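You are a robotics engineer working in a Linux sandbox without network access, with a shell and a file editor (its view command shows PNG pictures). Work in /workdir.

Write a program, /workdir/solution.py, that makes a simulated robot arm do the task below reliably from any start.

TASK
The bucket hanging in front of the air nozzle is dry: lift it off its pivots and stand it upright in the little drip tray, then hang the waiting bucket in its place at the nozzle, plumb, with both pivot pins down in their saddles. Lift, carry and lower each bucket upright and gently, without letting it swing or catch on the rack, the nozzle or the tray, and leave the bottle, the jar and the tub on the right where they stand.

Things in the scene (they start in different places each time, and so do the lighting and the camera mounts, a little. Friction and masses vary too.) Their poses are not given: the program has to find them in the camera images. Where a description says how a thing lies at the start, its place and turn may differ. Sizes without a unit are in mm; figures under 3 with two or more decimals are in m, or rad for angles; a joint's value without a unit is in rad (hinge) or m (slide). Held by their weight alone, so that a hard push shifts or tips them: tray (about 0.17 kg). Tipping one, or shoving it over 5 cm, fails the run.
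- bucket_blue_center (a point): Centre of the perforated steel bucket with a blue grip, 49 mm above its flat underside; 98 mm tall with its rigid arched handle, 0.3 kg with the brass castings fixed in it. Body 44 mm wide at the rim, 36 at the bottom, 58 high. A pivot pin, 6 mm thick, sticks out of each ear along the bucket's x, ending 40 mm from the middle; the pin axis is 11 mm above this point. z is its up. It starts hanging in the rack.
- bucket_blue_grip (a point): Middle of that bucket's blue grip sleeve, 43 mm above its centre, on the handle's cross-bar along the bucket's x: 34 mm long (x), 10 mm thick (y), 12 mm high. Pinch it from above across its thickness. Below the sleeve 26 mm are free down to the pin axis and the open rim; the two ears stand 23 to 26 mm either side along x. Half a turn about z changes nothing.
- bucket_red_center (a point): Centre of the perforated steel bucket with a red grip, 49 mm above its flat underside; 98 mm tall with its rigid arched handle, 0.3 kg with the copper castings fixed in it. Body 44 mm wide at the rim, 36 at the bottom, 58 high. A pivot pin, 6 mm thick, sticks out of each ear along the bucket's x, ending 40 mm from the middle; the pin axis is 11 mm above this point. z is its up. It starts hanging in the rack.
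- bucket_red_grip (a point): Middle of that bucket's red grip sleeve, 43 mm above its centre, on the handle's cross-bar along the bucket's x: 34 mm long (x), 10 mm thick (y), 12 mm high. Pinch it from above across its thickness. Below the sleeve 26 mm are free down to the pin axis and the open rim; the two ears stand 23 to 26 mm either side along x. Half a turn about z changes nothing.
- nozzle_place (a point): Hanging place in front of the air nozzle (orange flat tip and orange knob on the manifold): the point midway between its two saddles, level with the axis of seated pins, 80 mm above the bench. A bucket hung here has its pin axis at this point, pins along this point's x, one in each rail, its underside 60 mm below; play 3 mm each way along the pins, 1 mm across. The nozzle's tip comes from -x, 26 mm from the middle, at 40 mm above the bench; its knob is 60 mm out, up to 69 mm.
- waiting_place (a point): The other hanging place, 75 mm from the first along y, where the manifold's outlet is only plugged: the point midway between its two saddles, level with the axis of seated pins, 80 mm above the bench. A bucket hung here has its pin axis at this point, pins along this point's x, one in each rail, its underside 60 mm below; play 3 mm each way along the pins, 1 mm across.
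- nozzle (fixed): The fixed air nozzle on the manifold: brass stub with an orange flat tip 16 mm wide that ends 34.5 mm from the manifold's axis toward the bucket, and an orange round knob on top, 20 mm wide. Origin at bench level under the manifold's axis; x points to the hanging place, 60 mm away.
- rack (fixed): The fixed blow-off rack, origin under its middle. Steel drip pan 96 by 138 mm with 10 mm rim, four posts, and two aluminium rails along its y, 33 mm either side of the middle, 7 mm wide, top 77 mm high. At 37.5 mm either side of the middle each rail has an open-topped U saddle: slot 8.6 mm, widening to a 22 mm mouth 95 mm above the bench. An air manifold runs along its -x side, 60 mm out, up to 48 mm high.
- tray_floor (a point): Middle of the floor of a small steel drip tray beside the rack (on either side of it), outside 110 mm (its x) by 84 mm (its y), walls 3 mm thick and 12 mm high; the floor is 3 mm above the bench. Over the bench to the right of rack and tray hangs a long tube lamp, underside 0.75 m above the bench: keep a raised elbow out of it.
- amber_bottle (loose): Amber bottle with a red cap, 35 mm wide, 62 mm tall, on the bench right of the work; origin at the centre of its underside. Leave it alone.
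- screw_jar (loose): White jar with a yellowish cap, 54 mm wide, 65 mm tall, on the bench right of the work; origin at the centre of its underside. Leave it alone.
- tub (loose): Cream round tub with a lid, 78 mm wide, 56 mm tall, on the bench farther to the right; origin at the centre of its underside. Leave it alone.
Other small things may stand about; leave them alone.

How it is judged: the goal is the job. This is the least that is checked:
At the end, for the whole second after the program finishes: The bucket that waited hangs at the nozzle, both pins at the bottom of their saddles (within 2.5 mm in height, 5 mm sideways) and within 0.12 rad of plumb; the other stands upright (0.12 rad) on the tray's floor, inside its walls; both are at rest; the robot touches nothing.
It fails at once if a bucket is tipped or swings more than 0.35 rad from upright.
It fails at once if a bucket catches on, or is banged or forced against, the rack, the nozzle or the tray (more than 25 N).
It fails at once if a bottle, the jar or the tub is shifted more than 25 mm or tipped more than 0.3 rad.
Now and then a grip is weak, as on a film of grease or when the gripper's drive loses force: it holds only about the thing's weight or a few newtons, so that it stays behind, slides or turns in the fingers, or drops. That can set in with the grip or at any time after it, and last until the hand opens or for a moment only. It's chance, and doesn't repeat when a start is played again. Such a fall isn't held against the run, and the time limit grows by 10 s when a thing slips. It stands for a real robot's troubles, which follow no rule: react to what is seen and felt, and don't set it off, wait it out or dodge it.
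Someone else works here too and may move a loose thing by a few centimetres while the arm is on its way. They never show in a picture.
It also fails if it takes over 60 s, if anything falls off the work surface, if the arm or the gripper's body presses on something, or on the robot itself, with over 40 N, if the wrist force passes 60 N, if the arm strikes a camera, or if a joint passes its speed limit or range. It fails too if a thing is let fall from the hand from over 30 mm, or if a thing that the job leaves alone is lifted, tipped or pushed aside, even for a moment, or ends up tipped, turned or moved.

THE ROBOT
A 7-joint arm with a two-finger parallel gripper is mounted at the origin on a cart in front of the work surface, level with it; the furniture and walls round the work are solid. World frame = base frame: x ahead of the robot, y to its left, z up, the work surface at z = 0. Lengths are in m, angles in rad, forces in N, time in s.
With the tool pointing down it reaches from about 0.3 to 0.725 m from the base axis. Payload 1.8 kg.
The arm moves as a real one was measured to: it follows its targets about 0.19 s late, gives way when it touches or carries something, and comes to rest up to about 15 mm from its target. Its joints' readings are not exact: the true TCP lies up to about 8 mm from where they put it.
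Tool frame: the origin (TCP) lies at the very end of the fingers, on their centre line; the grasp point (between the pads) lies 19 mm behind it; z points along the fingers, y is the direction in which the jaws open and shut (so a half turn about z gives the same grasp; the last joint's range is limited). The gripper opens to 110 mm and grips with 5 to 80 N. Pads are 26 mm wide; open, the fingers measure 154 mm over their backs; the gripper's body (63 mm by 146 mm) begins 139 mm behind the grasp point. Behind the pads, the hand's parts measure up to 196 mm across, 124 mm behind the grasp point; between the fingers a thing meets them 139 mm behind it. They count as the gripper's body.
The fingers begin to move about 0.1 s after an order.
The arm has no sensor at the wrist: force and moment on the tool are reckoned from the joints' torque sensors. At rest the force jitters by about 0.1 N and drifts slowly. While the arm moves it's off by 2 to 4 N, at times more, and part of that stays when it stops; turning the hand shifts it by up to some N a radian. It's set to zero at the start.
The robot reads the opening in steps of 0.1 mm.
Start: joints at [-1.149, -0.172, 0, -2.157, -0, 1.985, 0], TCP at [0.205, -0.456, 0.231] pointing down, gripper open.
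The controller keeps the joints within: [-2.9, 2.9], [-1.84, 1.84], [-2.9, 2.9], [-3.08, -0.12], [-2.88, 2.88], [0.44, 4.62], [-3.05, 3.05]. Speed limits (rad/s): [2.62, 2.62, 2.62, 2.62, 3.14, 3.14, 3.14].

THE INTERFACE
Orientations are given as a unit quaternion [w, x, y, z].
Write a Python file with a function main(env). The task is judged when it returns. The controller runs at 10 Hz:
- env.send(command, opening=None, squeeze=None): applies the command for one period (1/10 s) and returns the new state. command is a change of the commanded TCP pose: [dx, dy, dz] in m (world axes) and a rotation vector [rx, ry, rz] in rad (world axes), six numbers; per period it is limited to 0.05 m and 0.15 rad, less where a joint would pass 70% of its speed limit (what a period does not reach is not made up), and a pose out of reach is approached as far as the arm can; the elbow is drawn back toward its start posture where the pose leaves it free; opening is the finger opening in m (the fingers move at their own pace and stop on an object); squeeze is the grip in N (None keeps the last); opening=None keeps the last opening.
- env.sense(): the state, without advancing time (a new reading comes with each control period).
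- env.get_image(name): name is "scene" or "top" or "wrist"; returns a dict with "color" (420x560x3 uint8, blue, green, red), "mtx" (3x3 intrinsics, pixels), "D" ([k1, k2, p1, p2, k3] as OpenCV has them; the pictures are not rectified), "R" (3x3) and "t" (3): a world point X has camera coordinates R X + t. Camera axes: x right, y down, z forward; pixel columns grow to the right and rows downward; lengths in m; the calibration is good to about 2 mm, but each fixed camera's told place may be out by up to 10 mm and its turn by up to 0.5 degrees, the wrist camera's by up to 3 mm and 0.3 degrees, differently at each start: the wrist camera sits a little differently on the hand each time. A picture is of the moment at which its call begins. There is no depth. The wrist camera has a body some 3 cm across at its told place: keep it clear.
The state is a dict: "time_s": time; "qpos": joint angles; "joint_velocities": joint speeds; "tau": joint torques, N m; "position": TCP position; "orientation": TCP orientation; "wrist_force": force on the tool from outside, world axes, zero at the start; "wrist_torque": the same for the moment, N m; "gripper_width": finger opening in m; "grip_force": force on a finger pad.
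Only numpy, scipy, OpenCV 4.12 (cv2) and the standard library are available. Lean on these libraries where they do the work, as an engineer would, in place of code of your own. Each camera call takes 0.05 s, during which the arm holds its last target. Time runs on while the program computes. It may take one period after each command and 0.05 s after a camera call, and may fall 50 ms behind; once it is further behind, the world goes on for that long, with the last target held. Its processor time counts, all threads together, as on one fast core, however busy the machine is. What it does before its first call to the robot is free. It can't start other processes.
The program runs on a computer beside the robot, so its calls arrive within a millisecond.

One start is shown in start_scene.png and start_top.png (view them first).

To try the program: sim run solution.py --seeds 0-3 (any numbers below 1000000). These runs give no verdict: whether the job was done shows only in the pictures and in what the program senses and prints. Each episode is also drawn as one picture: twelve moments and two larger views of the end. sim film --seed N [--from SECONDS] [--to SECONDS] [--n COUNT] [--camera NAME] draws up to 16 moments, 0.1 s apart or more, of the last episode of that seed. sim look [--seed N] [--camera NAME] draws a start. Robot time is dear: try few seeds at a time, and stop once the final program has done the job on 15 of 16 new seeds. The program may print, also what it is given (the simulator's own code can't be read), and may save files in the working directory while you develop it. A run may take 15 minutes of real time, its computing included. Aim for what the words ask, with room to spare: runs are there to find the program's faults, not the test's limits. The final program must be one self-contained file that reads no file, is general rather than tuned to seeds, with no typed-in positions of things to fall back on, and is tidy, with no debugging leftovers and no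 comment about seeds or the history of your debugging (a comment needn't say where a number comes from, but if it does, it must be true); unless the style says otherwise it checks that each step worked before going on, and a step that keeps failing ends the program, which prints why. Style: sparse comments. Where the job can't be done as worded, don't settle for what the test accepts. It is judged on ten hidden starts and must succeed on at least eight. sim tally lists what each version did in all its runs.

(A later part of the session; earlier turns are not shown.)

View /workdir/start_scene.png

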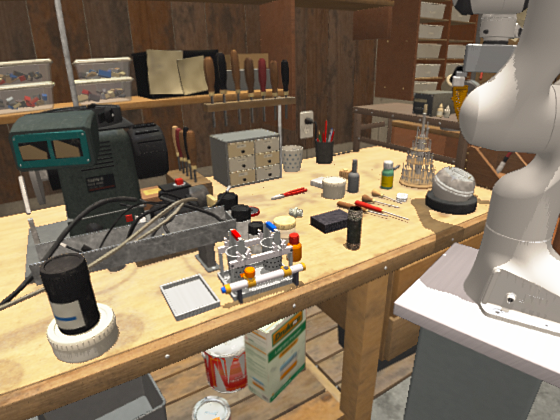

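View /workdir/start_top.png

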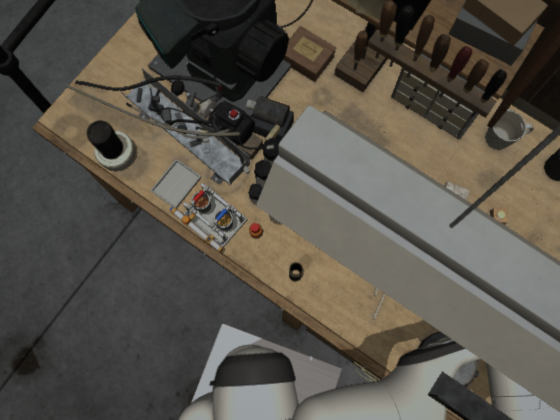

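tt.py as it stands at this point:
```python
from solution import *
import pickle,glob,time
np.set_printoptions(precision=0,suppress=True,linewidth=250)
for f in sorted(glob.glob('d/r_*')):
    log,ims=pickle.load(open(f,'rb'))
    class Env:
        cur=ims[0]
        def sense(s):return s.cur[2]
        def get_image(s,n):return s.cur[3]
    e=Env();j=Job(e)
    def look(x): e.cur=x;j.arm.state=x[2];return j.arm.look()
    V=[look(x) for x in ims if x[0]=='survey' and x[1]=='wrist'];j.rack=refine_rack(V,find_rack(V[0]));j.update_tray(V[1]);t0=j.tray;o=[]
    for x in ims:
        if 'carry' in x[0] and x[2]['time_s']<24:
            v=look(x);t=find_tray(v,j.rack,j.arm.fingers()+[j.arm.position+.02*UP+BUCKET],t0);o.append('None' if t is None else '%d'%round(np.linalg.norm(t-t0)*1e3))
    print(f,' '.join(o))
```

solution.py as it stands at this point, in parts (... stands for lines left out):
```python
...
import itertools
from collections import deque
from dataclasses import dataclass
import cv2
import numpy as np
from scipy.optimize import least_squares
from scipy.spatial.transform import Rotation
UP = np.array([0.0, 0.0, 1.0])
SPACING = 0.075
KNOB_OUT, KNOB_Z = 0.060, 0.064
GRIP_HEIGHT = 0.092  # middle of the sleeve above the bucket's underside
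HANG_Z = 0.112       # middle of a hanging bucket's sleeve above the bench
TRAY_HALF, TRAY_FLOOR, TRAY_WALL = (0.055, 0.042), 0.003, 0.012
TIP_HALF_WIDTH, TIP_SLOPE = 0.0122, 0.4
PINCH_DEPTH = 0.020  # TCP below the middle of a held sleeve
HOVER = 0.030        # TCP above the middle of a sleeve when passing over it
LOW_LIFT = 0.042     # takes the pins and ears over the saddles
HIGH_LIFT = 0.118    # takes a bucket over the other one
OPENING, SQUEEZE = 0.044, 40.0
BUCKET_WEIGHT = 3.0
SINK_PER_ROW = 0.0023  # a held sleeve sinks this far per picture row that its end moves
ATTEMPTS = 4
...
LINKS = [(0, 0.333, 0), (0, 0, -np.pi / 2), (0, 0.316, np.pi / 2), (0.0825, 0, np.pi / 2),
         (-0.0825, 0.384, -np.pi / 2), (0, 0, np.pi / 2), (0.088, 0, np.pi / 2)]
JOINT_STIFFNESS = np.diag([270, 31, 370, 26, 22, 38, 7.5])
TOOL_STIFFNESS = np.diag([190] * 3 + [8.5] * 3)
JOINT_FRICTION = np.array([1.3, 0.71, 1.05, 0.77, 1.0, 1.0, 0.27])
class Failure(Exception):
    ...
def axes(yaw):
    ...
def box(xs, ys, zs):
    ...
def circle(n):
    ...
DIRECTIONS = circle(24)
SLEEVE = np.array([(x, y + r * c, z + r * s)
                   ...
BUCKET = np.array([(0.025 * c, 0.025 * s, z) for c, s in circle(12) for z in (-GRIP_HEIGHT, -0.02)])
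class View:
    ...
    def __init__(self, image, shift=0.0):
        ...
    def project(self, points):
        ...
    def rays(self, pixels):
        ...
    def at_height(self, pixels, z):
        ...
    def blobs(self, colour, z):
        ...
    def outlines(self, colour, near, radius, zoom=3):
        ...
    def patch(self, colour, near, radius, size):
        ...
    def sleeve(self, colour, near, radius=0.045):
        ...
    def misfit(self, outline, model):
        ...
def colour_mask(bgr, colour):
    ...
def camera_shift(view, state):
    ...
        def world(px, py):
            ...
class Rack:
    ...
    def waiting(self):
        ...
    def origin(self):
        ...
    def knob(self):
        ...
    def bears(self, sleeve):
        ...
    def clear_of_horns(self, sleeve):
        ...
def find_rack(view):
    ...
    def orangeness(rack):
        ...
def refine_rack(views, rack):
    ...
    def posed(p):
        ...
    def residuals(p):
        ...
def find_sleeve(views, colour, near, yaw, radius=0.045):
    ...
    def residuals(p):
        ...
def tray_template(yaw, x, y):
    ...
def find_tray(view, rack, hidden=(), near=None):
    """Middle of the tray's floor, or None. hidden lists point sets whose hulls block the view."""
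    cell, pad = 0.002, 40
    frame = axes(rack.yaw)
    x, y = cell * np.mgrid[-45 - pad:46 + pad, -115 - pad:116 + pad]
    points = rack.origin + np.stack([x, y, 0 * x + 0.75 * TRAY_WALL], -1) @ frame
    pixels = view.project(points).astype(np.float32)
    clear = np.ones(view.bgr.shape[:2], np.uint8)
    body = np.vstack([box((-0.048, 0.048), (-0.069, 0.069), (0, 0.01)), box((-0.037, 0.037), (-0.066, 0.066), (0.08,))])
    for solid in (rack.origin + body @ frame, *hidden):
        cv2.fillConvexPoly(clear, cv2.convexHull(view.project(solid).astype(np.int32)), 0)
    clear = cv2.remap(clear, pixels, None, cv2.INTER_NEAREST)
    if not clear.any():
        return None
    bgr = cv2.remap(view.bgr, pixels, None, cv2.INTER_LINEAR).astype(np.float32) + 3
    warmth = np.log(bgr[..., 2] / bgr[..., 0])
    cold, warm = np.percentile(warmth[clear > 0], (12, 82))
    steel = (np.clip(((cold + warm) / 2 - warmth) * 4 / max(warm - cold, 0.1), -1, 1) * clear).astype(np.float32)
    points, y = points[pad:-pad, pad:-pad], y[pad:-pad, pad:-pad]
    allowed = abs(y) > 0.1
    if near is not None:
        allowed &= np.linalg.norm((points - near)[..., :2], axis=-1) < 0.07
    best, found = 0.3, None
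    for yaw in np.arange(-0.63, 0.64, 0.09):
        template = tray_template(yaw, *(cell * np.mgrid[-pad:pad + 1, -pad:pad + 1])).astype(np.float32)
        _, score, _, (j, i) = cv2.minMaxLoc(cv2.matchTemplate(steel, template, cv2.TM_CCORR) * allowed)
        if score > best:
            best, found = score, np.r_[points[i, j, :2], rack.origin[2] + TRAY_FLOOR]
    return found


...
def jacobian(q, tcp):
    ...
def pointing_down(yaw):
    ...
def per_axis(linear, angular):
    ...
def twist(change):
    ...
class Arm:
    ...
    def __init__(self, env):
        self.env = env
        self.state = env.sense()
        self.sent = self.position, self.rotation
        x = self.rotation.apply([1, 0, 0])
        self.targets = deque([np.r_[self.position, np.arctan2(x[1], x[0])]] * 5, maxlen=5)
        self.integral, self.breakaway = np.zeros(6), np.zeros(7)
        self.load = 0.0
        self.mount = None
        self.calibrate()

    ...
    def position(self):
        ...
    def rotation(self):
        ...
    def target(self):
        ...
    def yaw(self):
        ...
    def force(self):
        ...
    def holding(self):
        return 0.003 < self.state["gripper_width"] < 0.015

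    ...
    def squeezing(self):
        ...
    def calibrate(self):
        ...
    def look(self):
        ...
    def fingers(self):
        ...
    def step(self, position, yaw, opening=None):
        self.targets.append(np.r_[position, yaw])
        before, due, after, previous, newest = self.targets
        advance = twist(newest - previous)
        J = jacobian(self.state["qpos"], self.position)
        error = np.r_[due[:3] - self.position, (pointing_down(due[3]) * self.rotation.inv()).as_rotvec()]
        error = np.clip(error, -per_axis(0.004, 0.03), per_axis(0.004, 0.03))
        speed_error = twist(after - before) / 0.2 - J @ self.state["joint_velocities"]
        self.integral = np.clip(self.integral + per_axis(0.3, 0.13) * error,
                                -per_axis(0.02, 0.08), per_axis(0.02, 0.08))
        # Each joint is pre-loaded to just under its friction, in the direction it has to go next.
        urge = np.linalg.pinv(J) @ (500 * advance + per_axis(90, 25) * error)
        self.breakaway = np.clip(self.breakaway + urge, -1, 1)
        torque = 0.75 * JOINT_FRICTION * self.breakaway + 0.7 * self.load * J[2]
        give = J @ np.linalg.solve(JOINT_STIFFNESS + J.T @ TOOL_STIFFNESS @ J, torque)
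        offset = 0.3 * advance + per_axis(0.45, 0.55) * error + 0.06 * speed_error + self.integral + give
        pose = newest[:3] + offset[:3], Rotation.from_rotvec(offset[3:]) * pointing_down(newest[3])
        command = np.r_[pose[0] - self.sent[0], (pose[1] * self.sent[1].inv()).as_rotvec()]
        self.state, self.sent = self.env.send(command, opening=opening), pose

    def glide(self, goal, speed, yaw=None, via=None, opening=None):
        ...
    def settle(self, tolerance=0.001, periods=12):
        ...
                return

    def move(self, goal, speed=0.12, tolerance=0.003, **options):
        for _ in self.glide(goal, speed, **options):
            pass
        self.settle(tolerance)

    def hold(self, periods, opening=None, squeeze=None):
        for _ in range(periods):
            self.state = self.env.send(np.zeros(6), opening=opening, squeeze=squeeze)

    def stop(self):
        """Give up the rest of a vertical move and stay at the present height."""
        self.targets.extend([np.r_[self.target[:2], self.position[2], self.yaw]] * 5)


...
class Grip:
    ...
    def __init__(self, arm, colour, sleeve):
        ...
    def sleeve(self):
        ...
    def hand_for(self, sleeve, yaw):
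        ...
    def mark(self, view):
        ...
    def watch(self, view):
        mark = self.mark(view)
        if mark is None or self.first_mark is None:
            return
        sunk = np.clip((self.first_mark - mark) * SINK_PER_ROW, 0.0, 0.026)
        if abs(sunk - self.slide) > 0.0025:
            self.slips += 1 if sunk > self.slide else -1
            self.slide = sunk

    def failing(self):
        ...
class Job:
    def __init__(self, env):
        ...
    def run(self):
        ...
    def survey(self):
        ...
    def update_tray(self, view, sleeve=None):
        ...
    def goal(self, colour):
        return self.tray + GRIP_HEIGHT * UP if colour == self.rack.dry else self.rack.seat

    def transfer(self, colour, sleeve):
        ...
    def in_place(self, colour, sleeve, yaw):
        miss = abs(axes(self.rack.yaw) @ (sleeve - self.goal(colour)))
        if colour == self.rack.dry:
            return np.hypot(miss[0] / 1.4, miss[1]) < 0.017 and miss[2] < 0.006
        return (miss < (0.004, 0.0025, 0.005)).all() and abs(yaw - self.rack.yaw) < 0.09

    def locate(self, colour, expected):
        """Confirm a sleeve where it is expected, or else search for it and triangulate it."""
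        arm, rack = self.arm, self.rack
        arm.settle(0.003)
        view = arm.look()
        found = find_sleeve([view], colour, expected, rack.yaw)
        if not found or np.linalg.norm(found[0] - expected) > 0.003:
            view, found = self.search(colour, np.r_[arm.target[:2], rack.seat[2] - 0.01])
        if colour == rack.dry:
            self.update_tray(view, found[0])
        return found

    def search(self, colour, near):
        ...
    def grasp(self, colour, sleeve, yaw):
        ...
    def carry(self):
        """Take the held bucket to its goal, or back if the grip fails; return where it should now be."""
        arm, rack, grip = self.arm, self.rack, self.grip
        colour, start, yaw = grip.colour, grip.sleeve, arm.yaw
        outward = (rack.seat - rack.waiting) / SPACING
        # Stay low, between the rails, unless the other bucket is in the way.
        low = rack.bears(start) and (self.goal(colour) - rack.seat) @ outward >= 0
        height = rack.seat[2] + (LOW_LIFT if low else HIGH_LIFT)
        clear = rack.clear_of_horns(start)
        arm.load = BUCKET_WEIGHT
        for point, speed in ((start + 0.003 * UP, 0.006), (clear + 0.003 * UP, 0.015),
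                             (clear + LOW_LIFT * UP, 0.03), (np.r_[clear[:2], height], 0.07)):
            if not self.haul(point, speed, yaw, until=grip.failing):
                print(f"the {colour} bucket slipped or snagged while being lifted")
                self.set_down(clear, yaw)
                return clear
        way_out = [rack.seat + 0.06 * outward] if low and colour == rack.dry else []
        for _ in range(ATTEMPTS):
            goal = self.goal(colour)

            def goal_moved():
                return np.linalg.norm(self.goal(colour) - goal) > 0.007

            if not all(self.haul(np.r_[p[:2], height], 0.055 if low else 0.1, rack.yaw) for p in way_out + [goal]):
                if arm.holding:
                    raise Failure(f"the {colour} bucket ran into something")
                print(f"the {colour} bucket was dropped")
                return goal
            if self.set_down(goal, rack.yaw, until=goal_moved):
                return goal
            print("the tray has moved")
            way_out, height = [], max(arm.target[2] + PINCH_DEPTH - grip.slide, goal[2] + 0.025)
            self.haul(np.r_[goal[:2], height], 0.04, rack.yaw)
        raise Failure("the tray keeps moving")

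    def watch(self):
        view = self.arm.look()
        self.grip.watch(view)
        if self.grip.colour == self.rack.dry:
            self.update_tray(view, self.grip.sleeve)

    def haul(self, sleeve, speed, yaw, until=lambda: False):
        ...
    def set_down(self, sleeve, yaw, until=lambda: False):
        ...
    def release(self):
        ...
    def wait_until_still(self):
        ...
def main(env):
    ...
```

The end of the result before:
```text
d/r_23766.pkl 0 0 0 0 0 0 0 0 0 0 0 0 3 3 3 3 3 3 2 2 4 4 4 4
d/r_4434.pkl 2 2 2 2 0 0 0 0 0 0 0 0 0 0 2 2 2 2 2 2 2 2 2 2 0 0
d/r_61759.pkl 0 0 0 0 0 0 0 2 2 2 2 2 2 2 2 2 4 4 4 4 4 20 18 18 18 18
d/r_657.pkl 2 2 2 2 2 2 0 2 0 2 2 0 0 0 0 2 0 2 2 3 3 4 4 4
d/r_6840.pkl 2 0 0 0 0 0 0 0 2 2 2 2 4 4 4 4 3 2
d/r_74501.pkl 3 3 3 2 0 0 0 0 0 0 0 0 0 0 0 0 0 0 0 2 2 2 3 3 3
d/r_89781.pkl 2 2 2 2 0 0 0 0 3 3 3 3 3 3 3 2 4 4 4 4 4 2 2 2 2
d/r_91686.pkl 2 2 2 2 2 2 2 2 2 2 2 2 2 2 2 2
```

```bash
cd /workdir; python3 - <<'E'
s=open('solution.py').read()
def rep(a,b):
    global s
    assert a in s,a; s=s.replace(a,b)
rep('''        found = find_sleeve([view], colour, expected, rack.yaw)
''','''        found = expected is not None and find_sleeve([view], colour, expected, rack.yaw)
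''')
rep('''or back if the grip fails; return where it should now be."""''','''or back if the grip fails; return where it landed, if known."""''')
rep("                return clear\n","                return self.landed(clear)\n")
rep('''was dropped")
                return goal''','''was dropped")
                return None''')
rep("                return goal\n","                return self.landed(goal)\n")
rep('''    def watch(self):
''','''    def landed(self, sleeve):
        """The given place if the bucket was felt to land at its height, else None."""
        tolerance = 0.003 if self.rack.bears(sleeve) else 0.005
        return sleeve if self.arm.holding and abs(self.grip.sleeve[2] - sleeve[2]) < tolerance else None

    def watch(self):
''')
open('solution.py','w').write(s)
E
cat > faults.txt <<'E'
_F = {}
def fault(j, ph, k):
    if not j.rack: return k
    if 'mode' not in _F:
        y = j.rack.seat[1]; _F['mode'] = min({0:.3014,1:.3613,2:.2458,3:.4438,4:.2294}.items(), key=lambda a: abs(a[1]-y))[0]
    m = _F['mode']
    if 'carry' in ph and 't' not in _F:
        g = j.grip; d = np.linalg.norm((g.sleeve - j.rack.seat)[:2]); h = g.sleeve[2] - j.rack.seat[2]; wet = g.colour == j.rack.wet
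        if (m == 0 and wet and d < 0.052) or (m == 1 and not wet and d > 0.075) or (m == 3 and not wet and h > 0.025) or (m == 4 and not wet and d > 0.165):
            _F['t'] = 0; print('INJECT', m, j.arm.state['time_s'])
    if 't' in _F:
        _F['t'] += 1
        if _F['t'] <= 3: return dict(opening=0.0115)
        if _F['t'] == 4: return dict(opening=0.0)
    return k
E
cat solution.py wrap.txt faults.txt > devf.py; sim run devf.py --seeds 0-4 | grep -v drawn
```

```text
seed 0: stopped at 9.70 s: the program stopped with an error, or used up its computing time (9.7 s)
  peaks (forces smoothed over 0.04 s; joint_speed as a share of its limit): {'wrist_N': 0.71, 'joint_speed': 0.18}
  printed:
    Traceback (most recent call last):
      File "/workdir/devf.py", line 737, in main
        try: _main(E())
             ~~~~~^^^^^
      File "/workdir/devf.py", line 703, in main
        Job(env).run()
        ~~~~~~~~~~~~^^
      File "/workdir/devf.py", line 468, in run
        self.transfer(self.rack.dry, self.rack.seat)
        ~~~~~~~~~~~~~^^^^^^^^^^^^^^^^^^^^^^^^^^^^^^^
      File "/workdir/devf.py", line 514, in transfer
        expected = self.carry() if self.grasp(colour, sleeve, yaw) else sleeve
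                                   ~~~~~~~~~~^^^^^^^^^^^^^^^^^^^^^
      File "/workdir/devf.py", line 733, in g
        if name != 'update_tray' or r is None or r > 0.0045: print('%.1f' % self.arm.state['time_s'], name, '' if name=='set_down' else r, *x)
                                                             ~~~~~^^^^^^^^^^^^^^^^^^^^^^^^^^^^^^^^^^^^^^^^^^^^^^^^^^^^^^^^^^^^^^^^^^^^^^^^^^^^
    TypeError: Value after * must be an iterable, not float
    5.8 update_tray 0.0046
    5.8 survey None [0.4243 0.3014 0.1134] -1 blue [0.4508 0.418  0.0044] [ 0.0009 -0.0008  0.0001]
    tag 6840 weak []
seed 1: stopped at 10.70 s: the program stopped with an error, or used up its computing time (10.7 s)
  peaks (forces smoothed over 0.04 s; joint_speed as a share of its limit): {'wrist_N': 0.87, 'joint_speed': 0.18}
  printed:
    Traceback (most recent call last):
      File "/workdir/devf.py", line 737, in main
        try: _main(E())
             ~~~~~^^^^^
      File "/workdir/devf.py", line 703, in main
        Job(env).run()
        ~~~~~~~~~~~~^^
      File "/workdir/devf.py", line 468, in run
        self.transfer(self.rack.dry, self.rack.seat)
        ~~~~~~~~~~~~~^^^^^^^^^^^^^^^^^^^^^^^^^^^^^^^
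      File "/workdir/devf.py", line 514, in transfer
        expected = self.carry() if self.grasp(colour, sleeve, yaw) else sleeve
                                   ~~~~~~~~~~^^^^^^^^^^^^^^^^^^^^^
      File "/workdir/devf.py", line 733, in g
        if name != 'update_tray' or r is None or r > 0.0045: print('%.1f' % self.arm.state['time_s'], name, '' if name=='set_down' else r, *x)
                                                             ~~~~~^^^^^^^^^^^^^^^^^^^^^^^^^^^^^^^^^^^^^^^^^^^^^^^^^^^^^^^^^^^^^^^^^^^^^^^^^^^^
    TypeError: Value after * must be an iterable, not float
    6.8 update_tray 0.0216
    6.8 survey None [0.4376 0.3613 0.1164] 1 blue [0.4121 0.2739 0.0074] [0.0003 0.002  0.    ]
    tag 91686 weak []
seed 2: stopped at 10.30 s: the program stopped with an error, or used up its computing time (10.3 s)
  peaks (forces smoothed over 0.04 s; joint_speed as a share of its limit): {'wrist_N': 0.68, 'joint_speed': 0.17}
  printed:
    Traceback (most recent call last):
      File "/workdir/devf.py", line 737, in main
        try: _main(E())
             ~~~~~^^^^^
      File "/workdir/devf.py", line 703, in main
        Job(env).run()
        ~~~~~~~~~~~~^^
      File "/workdir/devf.py", line 468, in run
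        self.transfer(self.rack.dry, self.rack.seat)
        ~~~~~~~~~~~~~^^^^^^^^^^^^^^^^^^^^^^^^^^^^^^^
      File "/workdir/devf.py", line 514, in transfer
        expected = self.carry() if self.grasp(colour, sleeve, yaw) else sleeve
                                   ~~~~~~~~~~^^^^^^^^^^^^^^^^^^^^^
      File "/workdir/devf.py", line 733, in g
        if name != 'update_tray' or r is None or r > 0.0045: print('%.1f' % self.arm.state['time_s'], name, '' if name=='set_down' else r, *x)
                                                             ~~~~~^^^^^^^^^^^^^^^^^^^^^^^^^^^^^^^^^^^^^^^^^^^^^^^^^^^^^^^^^^^^^^^^^^^^^^^^^^^^
    TypeError: Value after * must be an iterable, not float
    6.5 update_tray 0.0091
    6.5 survey None [0.3957 0.2458 0.1155] 1 blue [0.4503 0.4254 0.0065] [ 0.0013 -0.0008 -0.0004]
    tag 61759 weak []
seed 3: stopped at 10.50 s: the program stopped with an error, or used up its computing time (10.5 s)
  peaks (forces smoothed over 0.04 s; joint_speed as a share of its limit): {'wrist_N': 1.72, 'joint_speed': 0.17}; upsets: ['tray was moved 25 mm at 2.8 s']
  printed:
    Traceback (most recent call last):
      File "/workdir/devf.py", line 737, in main
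        try: _main(E())
             ~~~~~^^^^^
      File "/workdir/devf.py", line 703, in main
        Job(env).run()
        ~~~~~~~~~~~~^^
      File "/workdir/devf.py", line 468, in run
        self.transfer(self.rack.dry, self.rack.seat)
        ~~~~~~~~~~~~~^^^^^^^^^^^^^^^^^^^^^^^^^^^^^^^
      File "/workdir/devf.py", line 514, in transfer
        expected = self.carry() if self.grasp(colour, sleeve, yaw) else sleeve
                                   ~~~~~~~~~~^^^^^^^^^^^^^^^^^^^^^
      File "/workdir/devf.py", line 733, in g
        if name != 'update_tray' or r is None or r > 0.0045: print('%.1f' % self.arm.state['time_s'], name, '' if name=='set_down' else r, *x)
                                                             ~~~~~^^^^^^^^^^^^^^^^^^^^^^^^^^^^^^^^^^^^^^^^^^^^^^^^^^^^^^^^^^^^^^^^^^^^^^^^^^^^
    TypeError: Value after * must be an iterable, not float
    6.5 update_tray 0.0257
    6.5 survey None [0.4453 0.4438 0.1138] -1 blue [0.3868 0.2859 0.0048] [-0.0009 -0.0002  0.0008]
    tag 23766 weak []
seed 4: stopped at 10.20 s: the program stopped with an error, or used up its computing time (10.2 s)
  peaks (forces smoothed over 0.04 s; joint_speed as a share of its limit): {'wrist_N': 0.78, 'joint_speed': 0.17}
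  printed:
    Traceback (most recent call last):
      File "/workdir/devf.py", line 737, in main
        try: _main(E())
             ~~~~~^^^^^
      File "/workdir/devf.py", line 703, in main
        Job(env).run()
        ~~~~~~~~~~~~^^
      File "/workdir/devf.py", line 468, in run
        self.transfer(self.rack.dry, self.rack.seat)
        ~~~~~~~~~~~~~^^^^^^^^^^^^^^^^^^^^^^^^^^^^^^^
      File "/workdir/devf.py", line 514, in transfer
        expected = self.carry() if self.grasp(colour, sleeve, yaw) else sleeve
                                   ~~~~~~~~~~^^^^^^^^^^^^^^^^^^^^^
      File "/workdir/devf.py", line 733, in g
        if name != 'update_tray' or r is None or r > 0.0045: print('%.1f' % self.arm.state['time_s'], name, '' if name=='set_down' else r, *x)
                                                             ~~~~~^^^^^^^^^^^^^^^^^^^^^^^^^^^^^^^^^^^^^^^^^^^^^^^^^^^^^^^^^^^^^^^^^^^^^^^^^^^^
    TypeError: Value after * must be an iterable, not float
    6.3 update_tray 0.0125
    6.3 survey None [0.4043 0.2294 0.117 ] 1 red [0.4482 0.398  0.008 ] [-0.001  -0.0003 -0.0032]
    tag 89781 weak []
5 run
```

```bash
cd /workdir; sed -i "s/x = (self.arm.state\['gripper_width'\])/x = (round(self.arm.state['gripper_width'],4),)/" wrap.txt; cat solution.py wrap.txt faults.txt > devf.py; sim run devf.py --seeds 0 > o; cat o; grep -q Traceback o || sim run devf.py --seeds 1-4
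```

```text
seed 0: ran (47.45 s)
  peaks (forces smoothed over 0.04 s; joint_speed as a share of its limit): {'wrist_N': 4.25, 'joint_speed': 0.19}
  printed:
    5.8 update_tray 0.0046
    5.8 survey None [0.4243 0.3014 0.1134] -1 blue [0.4508 0.418  0.0044] [ 0.0009 -0.0008  0.0001]
    9.7 grasp True 0.0076
    18.1 set_down  miss [0.6 0.4 0.6] slide 0.0
    20.4 in_place True [-1.4  0.  -0. ] -0.009
    25.3 grasp True 0.0076
    INJECT 0 28.45
    the red bucket was dropped
    32.2 in_place False [  1.7 -36.5   0.1] -0.009
    the red bucket is not in place yet
    36.4 grasp True 0.0076
    43.4 set_down  miss [0.  0.1 0.1] slide 0.0
    45.5 in_place True [-0.2 -0.3 -0. ] -0.001
    46.1 wait_until_still None
    done: the dry bucket stands in the tray and the other hangs at the nozzle
    tag 6840 weak [(28.6, 0), (28.8, 0), (28.9, 0), (29.0, 0)]
seed 0 drawn, picture: /workdir/pics/film_25_0.png
1 run
seed 1: ran (24.85 s)
  peaks (forces smoothed over 0.04 s; joint_speed as a share of its limit): {'wrist_N': 3.19, 'joint_speed': 0.18}
  printed:
    6.8 update_tray 0.0216
    6.8 survey None [0.4376 0.3613 0.1164] 1 blue [0.4121 0.2739 0.0074] [0.0003 0.002  0.    ]
    10.7 grasp True 0.0076
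    INJECT 1 15.05
    15.7 set_down  miss [-1.7 -0.3 47.7] slide 0.0
    stopped: the blue bucket cannot be found
    tag 91686 weak [(15.2, 0), (15.3, 0), (15.4, 0), (15.6, 0), (15.7, 0)]
seed 2: ran (40.35 s)
  peaks (forces smoothed over 0.04 s; joint_speed as a share of its limit): {'wrist_N': 4.93, 'joint_speed': 0.17}; upsets: ['tray was moved 19 mm at 16.8 s']
  printed:
    6.5 update_tray 0.0091
    6.5 survey None [0.3957 0.2458 0.1155] 1 blue [0.4503 0.4254 0.0065] [ 0.0013 -0.0008 -0.0004]
    10.2 grasp True 0.0076
    17.1 update_tray 0.0161
    17.1 set_down  miss [ 0.3 -0.5 87.1] slide 0.0
    the tray has moved
    17.9 update_tray 0.012
    18.1 set_down  miss [-1.2 -2.  70.7] slide 0.0
    the tray has moved
    22.2 set_down  miss [0.  0.7 0.9] slide 0.0
    24.4 update_tray 0.01
    24.4 in_place True [12.   0.2 -0. ] -0.018
    28.8 grasp True 0.0076
    36.3 set_down  miss [ 0.3  0.  -0.3] slide 0.0
    38.4 in_place True [ 0.2 -0.4 -0. ] -0.012
    39.0 wait_until_still None
    done: the dry bucket stands in the tray and the other hangs at the nozzle
    tag 61759 weak []
seed 3: ran (49.15 s)
  peaks (forces smoothed over 0.04 s; joint_speed as a share of its limit): {'wrist_N': 3.97, 'joint_speed': 0.17}; upsets: ['tray was moved 25 mm at 2.8 s']
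  printed:
    6.5 update_tray 0.0257
    6.5 survey None [0.4453 0.4438 0.1138] -1 blue [0.3868 0.2859 0.0048] [-0.0009 -0.0002  0.0008]
    10.4 grasp True 0.0076
    INJECT 3 12.35
    the blue bucket slipped or snagged while being lifted
    13.0 set_down  miss [ 0.1  1.  33.2] slide 0.013
    16.2 in_place False [ 19.3 168.2  18.5] -0.007
    the blue bucket is not in place yet
    20.7 grasp True 0.0061
    30.9 set_down  miss [ 0.6  0.8 -0.6] slide 0.0
    33.2 in_place True [ 0.5 -2.5 -0. ] -0.012
    37.5 grasp True 0.0061
    45.1 set_down  miss [-0.1  0.5  0.2] slide 0.0
    47.2 in_place True [-0.2  0.  -0. ] -0.013
    47.8 wait_until_still None
    done: the dry bucket stands in the tray and the other hangs at the nozzle
    tag 23766 weak [(11.3, 28), (12.6, 0), (12.7, 0), (12.8, 0), (12.9, 0), (13.0, 0)]
seed 4: ran (25.6 s)
  peaks (forces smoothed over 0.04 s; joint_speed as a share of its limit): {'wrist_N': 3.1, 'joint_speed': 0.17}
  printed:
    6.3 update_tray 0.0125
    6.3 survey None [0.4043 0.2294 0.117 ] 1 red [0.4482 0.398  0.008 ] [-0.001  -0.0003 -0.0032]
    10.2 grasp True 0.0076
    INJECT 4 16.1
    16.8 set_down  miss [ 0.7  0.2 94.4] slide 0.0161
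    stopped: the red bucket has tipped over
    tag 89781 weak [(16.3, 0), (16.4, 0), (16.6, 0), (16.6, 0), (16.8, 0)]
seed 1 drawn, picture: /workdir/pics/film_29_1.png
seed 2 drawn, picture: /workdir/pics/film_29_2.png
seed 3 drawn, picture: /workdir/pics/film_29_3.png
seed 4 drawn, picture: /workdir/pics/film_29_4.png
4 run
```

```bash
cd /workdir; python3 - <<'E'
import pickle,numpy as np,cv2
o=[]
for tag,ts in (('91686',(15.3,17,18.5)),('89781',(16.5,18,25)),('61759',(17.1,20.5,24.4))):
    log,ims=pickle.load(open('d/r_%s.pkl'%tag,'rb'))
    o.append(np.hstack([cv2.resize(min(ims,key=lambda x:abs(x[2]['time_s']-t))[3]['color'][60:290,130:450],None,fx=1.8,fy=1.8) for t in ts]))
cv2.imwrite('m.png',np.vstack(o))
E
```

View /workdir/m.png

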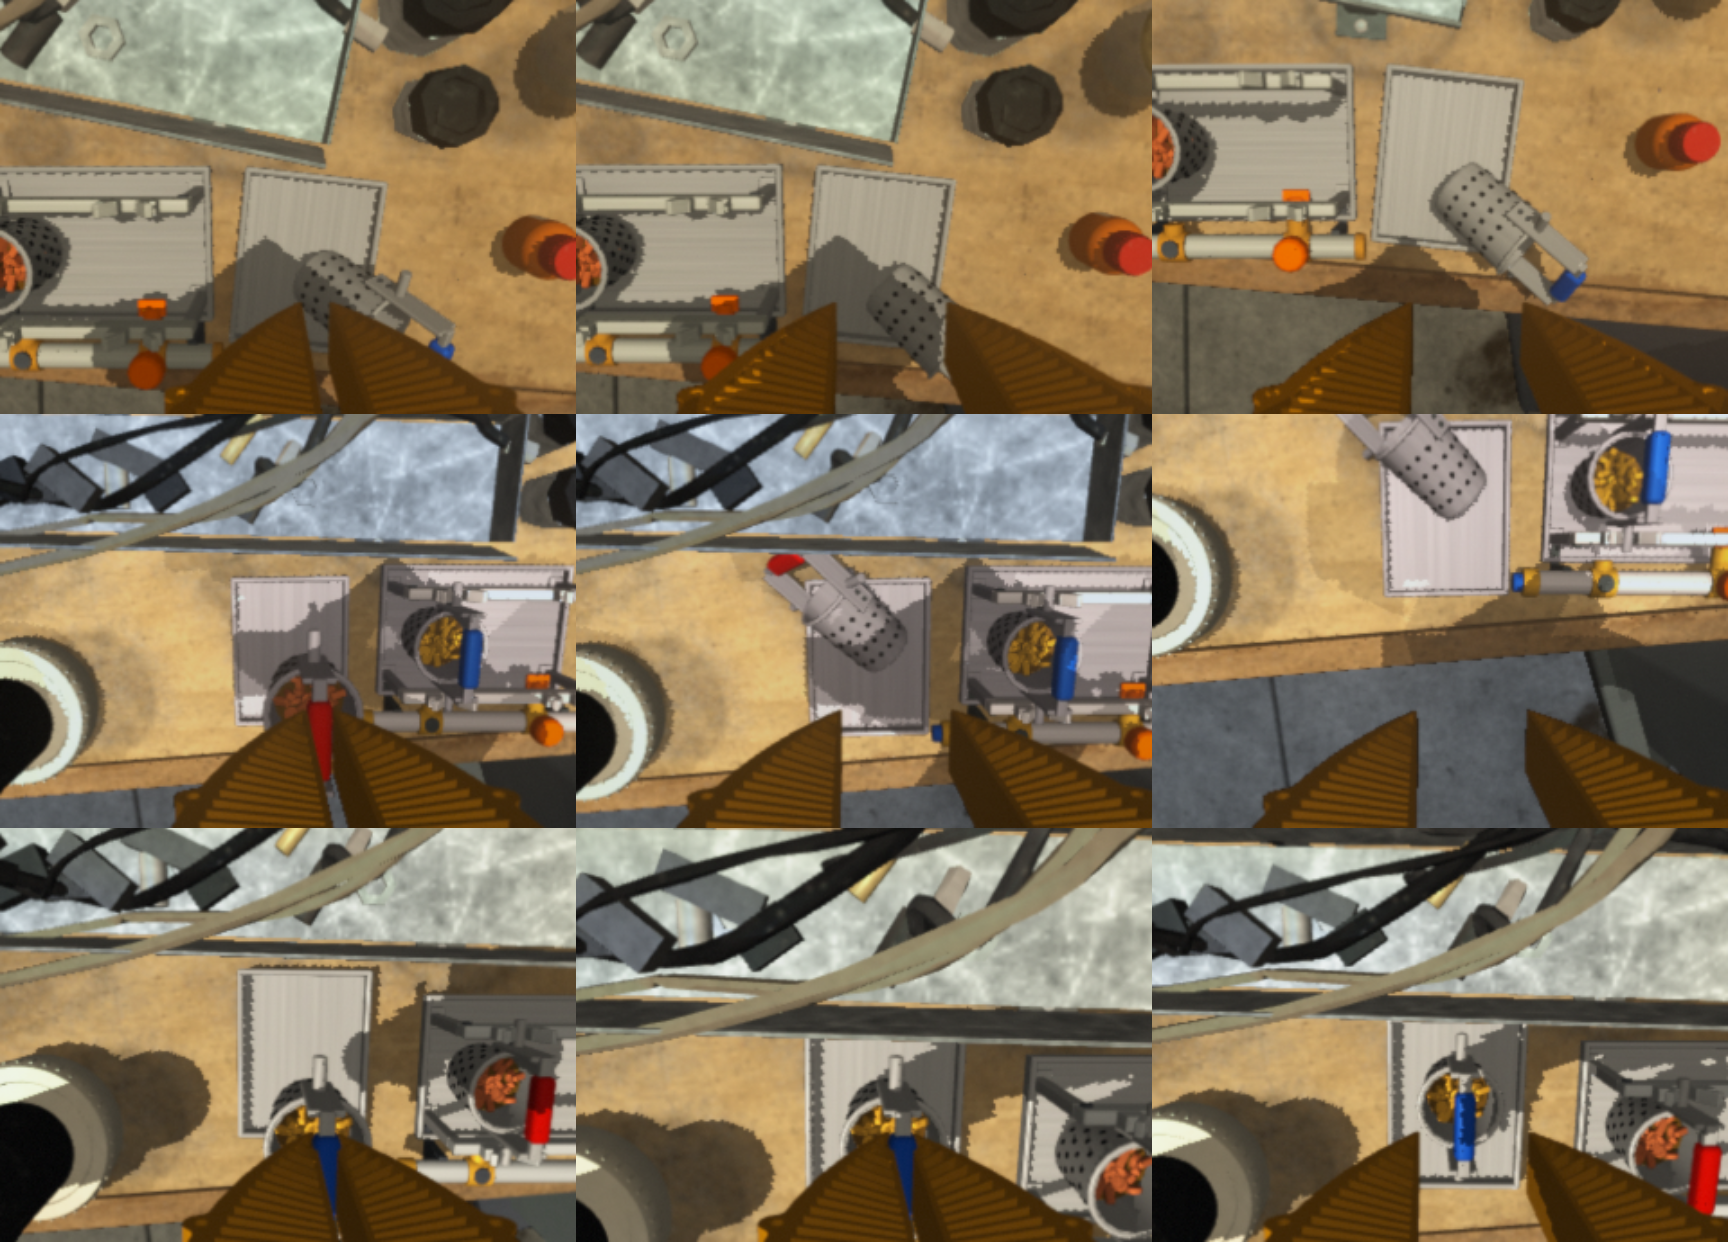

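```bash
cd /workdir; python3 - <<'E'
s=open('solution.py').read()
def rep(a,b):
    global s
    assert a in s,a; s=s.replace(a,b)
rep('''    steel = (np.clip(((cold + warm) / 2 - warmth) * 4 / max(warm - cold, 0.1), -1, 1) * clear).astype(np.float32)
''','''    # Grey may also be clutter in front of the tray, so it counts for far less than bare wood.
    steel = (np.clip(((cold + warm) / 2 - warmth) * 8 / max(warm - cold, 0.1), -1, 0.1) * clear).astype(np.float32)
''')
rep('''    allowed = abs(y) > 0.1
    if near is not None:
        allowed &= np.linalg.norm((points - near)[..., :2], axis=-1) < 0.07
    best, found = 0.3, None''','''    doubt = 1.0 * (abs(y) < 0.1)
    if near is not None:
        distance = np.linalg.norm((points - near)[..., :2], axis=-1)
        doubt += np.minimum(1.5 * distance, 0.03) + (distance > 0.07)
    best, found = 0.12, None''')
rep("cv2.TM_CCORR) * allowed","cv2.TM_CCORR) - doubt")
open('solution.py','w').write(s)
s=open('tt.py').read()
rep("if 'carry' in x[0] and x[2]['time_s']<24","if 'carry' in x[0] and x[2]['time_s']<23")
rep("j.update_tray(V[1]);t0=j.tray;","j.update_tray(V[1]);t0=t=j.tray;tv=View(ims[1][3]);print((find_tray(tv,find_rack(tv))-t0)*1e3,axes(j.rack.yaw)@(t0-j.rack.origin)*1e3);")
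rep("+BUCKET],t0)","+BUCKET],t0 if t is None else t)")
open('tt.py','w').write(s)
E
python3 tt.py; python3 - <<'E'
from solution import *
import pickle
log,ims=pickle.load(open('d/r_61759.pkl','rb'))
W=[x for x in ims if x[1]=='wrist'];o=[]
org=np.array([0.4085,0.281,0.0035]);A=axes(-0.348)
for z in (0,0.06,0.09,0.12):
    row=[]
    for t in (6.5,17.1,20.5,24.4):
        v=View(min(W,key=lambda x:abs(x[2]['time_s']-t))[3]);x,y=np.mgrid[.15:-.1:-.001,.3:-.1:-.001]
        p=cv2.remap(v.bgr,v.project(org+np.stack([x,y,0*x+z],-1)@A).astype(np.float32),None,1);p[::50,::3]=(0,255,0);row.append(p)
    o.append(np.hstack(row))
cv2.imwrite('m.png',np.vstack(o))
E
```

View /workdir/m.png

```text
[  9. -24.  -2.] [ -18. -130.    3.]
d/r_23766.pkl 0 0 0 0 0 0 0 0 0 0 0 0
[-7.  0. -4.] [  2. 148.   3.]
d/r_4434.pkl 0 0 0 0 0 0 0 0 0 0 0 0 0 0 0 2 2 2 2 2 2 2 2 2 0 0
[ 4.  9. -3.] [ -8. 150.   3.]
d/r_61759.pkl 2 2 2 2 2 2 2 2 0 0 0 0 0 0 2 2 2 2 18 18 26 26 26 26 26 26 26 26
[-5.  2. -3.] [  16. -130.    3.]
d/r_657.pkl 2 2 2 2 2 2 0 0 0 0 0 0 0 0 0 0 0 0 0 3 3 3 3 3
[ 4.  0. -1.] [-16. 156.   3.]
d/r_6840.pkl 0 0 0 0 0 0 0 0 0 2 2 2 4 4 4 4 2 2
[-3.  6. -1.] [  14. -140.    3.]
d/r_74501.pkl 0 0 0 0 0 0 0 0 0 0 0 0 0 0 0 0 0 0 0 0 2 2 2 3 3
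[-11.   3.  -5.] [-16. 136.   3.]
d/r_89781.pkl 2 2 2 2 2 0 0 0 0 2 2 3 3 2 4 4 4
[-14.  16.  -4.] [ -10. -128.    3.]
d/r_91686.pkl 0 2 2 2 2 2 2 2 2 2 2 2
```

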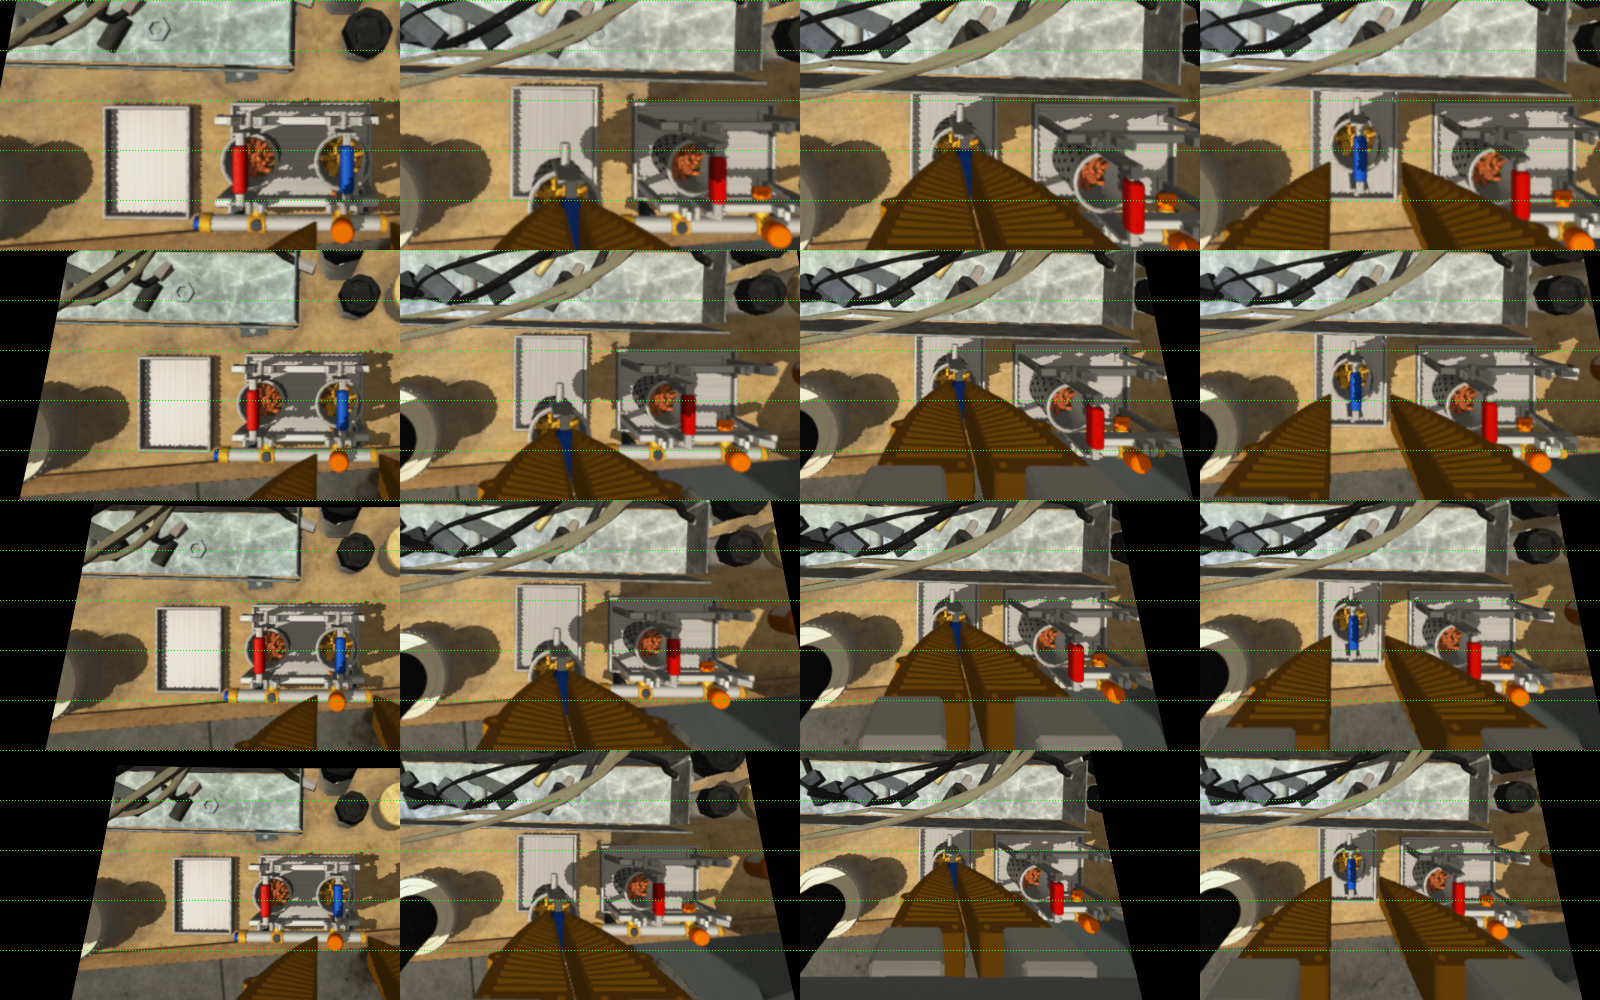

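```bash
cd /workdir; python3 - <<'E'
s=open('solution.py').read()
def rep(a,b):
    global s
    assert a in s,a; s=s.replace(a,b)
rep("np.minimum(1.5 * distance, 0.03)","np.minimum(6 * distance, 0.045)")
rep('''        return self.tray + GRIP_HEIGHT * UP if colour == self.rack.dry else self.rack.seat
''','''        rack, x = self.rack, axes(self.rack.yaw)[0]
        if colour == rack.wet:
            return rack.seat
        # In a tray that lies far back, use the nearer part: the pins must clear what stands behind it.
        return self.tray - np.clip((self.tray - rack.seat) @ x, 0, 0.014) * x + GRIP_HEIGHT * UP
''')
rep('''        miss = abs(axes(self.rack.yaw) @ (sleeve - self.goal(colour)))
        if colour == self.rack.dry:
            return np.hypot(miss[0] / 1.4, miss[1]) < 0.017 and miss[2] < 0.006
        return (miss < (0.004, 0.0025, 0.005)).all() and abs(yaw - self.rack.yaw) < 0.09
''','''        rack, frame = self.rack, axes(self.rack.yaw)
        if colour == rack.dry:
            x, y, z = frame @ (sleeve - self.tray)
            return np.hypot(x / 0.027, y / 0.017) < 1 and abs(z - GRIP_HEIGHT) < 0.006
        return (abs(frame @ (sleeve - rack.seat)) < (0.004, 0.0025, 0.005)).all() and abs(yaw - rack.yaw) < 0.09
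''')
rep("self.env.send(command, opening=opening), pose","self.env.send(command, opening=opening, squeeze=self.squeeze), pose")
rep('''    def hold(self, periods, opening=None, squeeze=None):
        for _ in range(periods):
            self.state = self.env.send(np.zeros(6), opening=opening, squeeze=squeeze)''','''    def hold(self, periods, opening=None, squeeze=None):
        self.squeeze = squeeze or self.squeeze
        for _ in range(periods):
            self.state = self.env.send(np.zeros(6), opening=opening, squeeze=self.squeeze)''')
rep("        self.load = 0.0\n        self.mount","        self.load, self.squeeze = 0.0, SQUEEZE\n        self.mount")
rep("            self.slide = sunk\n","            self.slide = sunk\n            self.arm.squeeze = 1.5 * SQUEEZE\n")
rep("0.003 < self.state","0.002 < self.state")
rep("bucket cannot be found","bucket is nowhere to be seen upright")
open('solution.py','w').write(s)
E
python3 tt.py | grep pkl; sh go 2 | grep -v drawn;  sh go 10-14 | grep -v drawn
```

```text
d/r_23766.pkl 0 0 0 0 0 0 0 0 0 0 0 0
d/r_4434.pkl 0 0 0 0 0 0 0 0 0 0 0 0 0 0 0 0 0 2 2 2 2 2 2 2 2 2
d/r_61759.pkl 2 2 2 2 2 2 2 2 2 0 0 0 0 0 0 0 2 2 18 18 18 18 24 24 24 24 24 24
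d/r_657.pkl 0 0 0 0 0 0 0 0 0 0 0 0 0 0 0 0 0 0 0 0 3 3 3 3
d/r_6840.pkl 0 0 0 0 0 0 0 0 0 0 2 2 2 2 2 2 2 2
d/r_74501.pkl 0 0 0 0 0 0 0 0 0 0 0 0 0 0 0 0 0 0 0 0 2 2 2 2 2
d/r_89781.pkl 2 2 2 2 2 0 0 0 0 0 2 3 3 2 2 4 4
d/r_91686.pkl 0 0 0 0 0 0 0 0 0 0 0 0
seed 2: ran (44.35 s)
  peaks (forces smoothed over 0.04 s; joint_speed as a share of its limit): {'wrist_N': 4.93, 'joint_speed': 0.17}; upsets: ['tray was moved 19 mm at 16.8 s']
  printed:
    6.5 update_tray 0.0106
    6.5 survey None [0.3957 0.2458 0.1155] 1 blue [0.4522 0.4247 0.0065] [ 0.0013 -0.0008 -0.0004]
    10.2 grasp True 0.0061
    17.1 update_tray 0.0161
    17.1 set_down  miss [ 0.3 -0.5 87.1] slide 0.0
    the tray has moved
    21.2 set_down  miss [-0.   0.8  0.8] slide 0.0
    23.4 in_place True [-0.2 -0.  -0. ] -0.017
    no firm grip on the red bucket
    27.8 grasp False 0.0082
    29.9 in_place False [-0.4 75.1 -0. ] -0.011
    the red bucket is not in place yet
    32.6 grasp True 0.0061
    40.3 set_down  miss [ 0.4  0.7 -0.5] slide 0.0
    42.4 in_place True [ 0.4 -0.4 -0. ] -0.015
    43.0 wait_until_still None
    done: the dry bucket stands in the tray and the other hangs at the nozzle
    tag 61759 weak []
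1 run
seed 10: ran (38.65 s)
  peaks (forces smoothed over 0.04 s; joint_speed as a share of its limit): {'wrist_N': 3.51, 'joint_speed': 0.17}
  printed:
    6.5 update_tray 0.0082
    6.5 survey None [0.3945 0.2647 0.1158] 1 blue [0.4366 0.4358 0.0068] [ 0.0006  0.0018 -0.0024]
    10.2 grasp True 0.0076
    20.4 set_down  miss [0.8 0.2 0.7] slide 0.0
    22.7 in_place True [ 0.7 -0.3 -0. ] -0.004
    27.1 grasp True 0.0076
    34.6 set_down  miss [ 0.3 -0.1 -0.3] slide 0.0
    36.7 in_place True [ 0.3 -0.3 -0. ] -0.008
    37.3 wait_until_still None
    done: the dry bucket stands in the tray and the other hangs at the nozzle
    tag 23427 weak []
seed 11: ran (38.85 s)
  peaks (forces smoothed over 0.04 s; joint_speed as a share of its limit): {'wrist_N': 4.25, 'joint_speed': 0.17}
  printed:
    6.5 update_tray 0.0191
    6.5 survey None [0.4025 0.2681 0.1163] 1 blue [0.4518 0.4455 0.0073] [ 0.0013 -0.0014 -0.0012]
    10.2 grasp True 0.0076
    20.6 set_down  miss [0.9 0.2 0.8] slide 0.0
    22.8 in_place True [-1.1 -2.5 -0. ] -0.002
    27.2 grasp True 0.0076
    34.8 set_down  miss [ 0.3  0.  -0.4] slide 0.0
    36.9 in_place True [ 0.3 -0.2 -0. ] 0.001
    37.5 wait_until_still None
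    done: the dry bucket stands in the tray and the other hangs at the nozzle
    tag 34167 weak []
seed 12: ran (38.5 s)
  peaks (forces smoothed over 0.04 s; joint_speed as a share of its limit): {'wrist_N': 4.13, 'joint_speed': 0.17}
  printed:
    6.3 update_tray 0.0118
    6.3 survey None [0.4565 0.4262 0.1142] -1 blue [0.4065 0.2683 0.0052] [-0.0017  0.0003  0.0016]
    10.3 grasp True 0.0076
    20.6 set_down  miss [ 0.4  0.7 -0.6] slide 0.0
    22.9 in_place True [ 0.5 -2.  -0. ] -0.016
    27.1 grasp True 0.0076
    34.5 set_down  miss [-0.1  0.2  0.3] slide 0.0
    36.5 in_place True [-0.3 -0.3 -0. ] -0.011
    37.1 wait_until_still None
    done: the dry bucket stands in the tray and the other hangs at the nozzle
    tag 77091 weak []
seed 13: ran (39.0 s)
  peaks (forces smoothed over 0.04 s; joint_speed as a share of its limit): {'wrist_N': 4.35, 'joint_speed': 0.17}; upsets: ['tray was moved 32 mm at 3.0 s']
  printed:
    6.3 update_tray 0.0415
    6.3 survey None [0.4342 0.4361 0.1138] -1 red [0.3825 0.2369 0.0048] [-0.0008 -0.0021  0.0004]
    10.3 grasp True 0.0076
    20.9 set_down  miss [ 0.3  0.8 -0.6] slide 0.0
    23.1 in_place True [ 0.5 -0.1 -0. ] -0.007
    27.6 grasp True 0.0076
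    35.0 set_down  miss [-0.   0.2  0.2] slide 0.0
    37.0 in_place True [-0.2 -0.1 -0. ] -0.008
    37.6 wait_until_still None
    done: the dry bucket stands in the tray and the other hangs at the nozzle
    tag 47299 weak []
seed 14: ran (38.35 s)
  peaks (forces smoothed over 0.04 s; joint_speed as a share of its limit): {'wrist_N': 4.15, 'joint_speed': 0.18}
  printed:
    6.2 update_tray 0.0171
    6.2 survey None [0.4197 0.3865 0.114 ] -1 blue [0.3803 0.2073 0.005 ] [ 0.0005 -0.0008 -0.0003]
    10.1 grasp True 0.0076
    20.4 set_down  miss [ 0.3  1.  -0.4] slide 0.0
    22.7 in_place True [-0.1 -1.6 -0. ] -0.007
    27.1 grasp True 0.0076
    34.3 set_down  miss [0.  0.  0.3] slide 0.0
    36.4 in_place True [ 0.1 -0.3 -0. ] 0.002
    37.0 wait_until_still None
    done: the dry bucket stands in the tray and the other hangs at the nozzle
    tag 310 weak []
5 run
```

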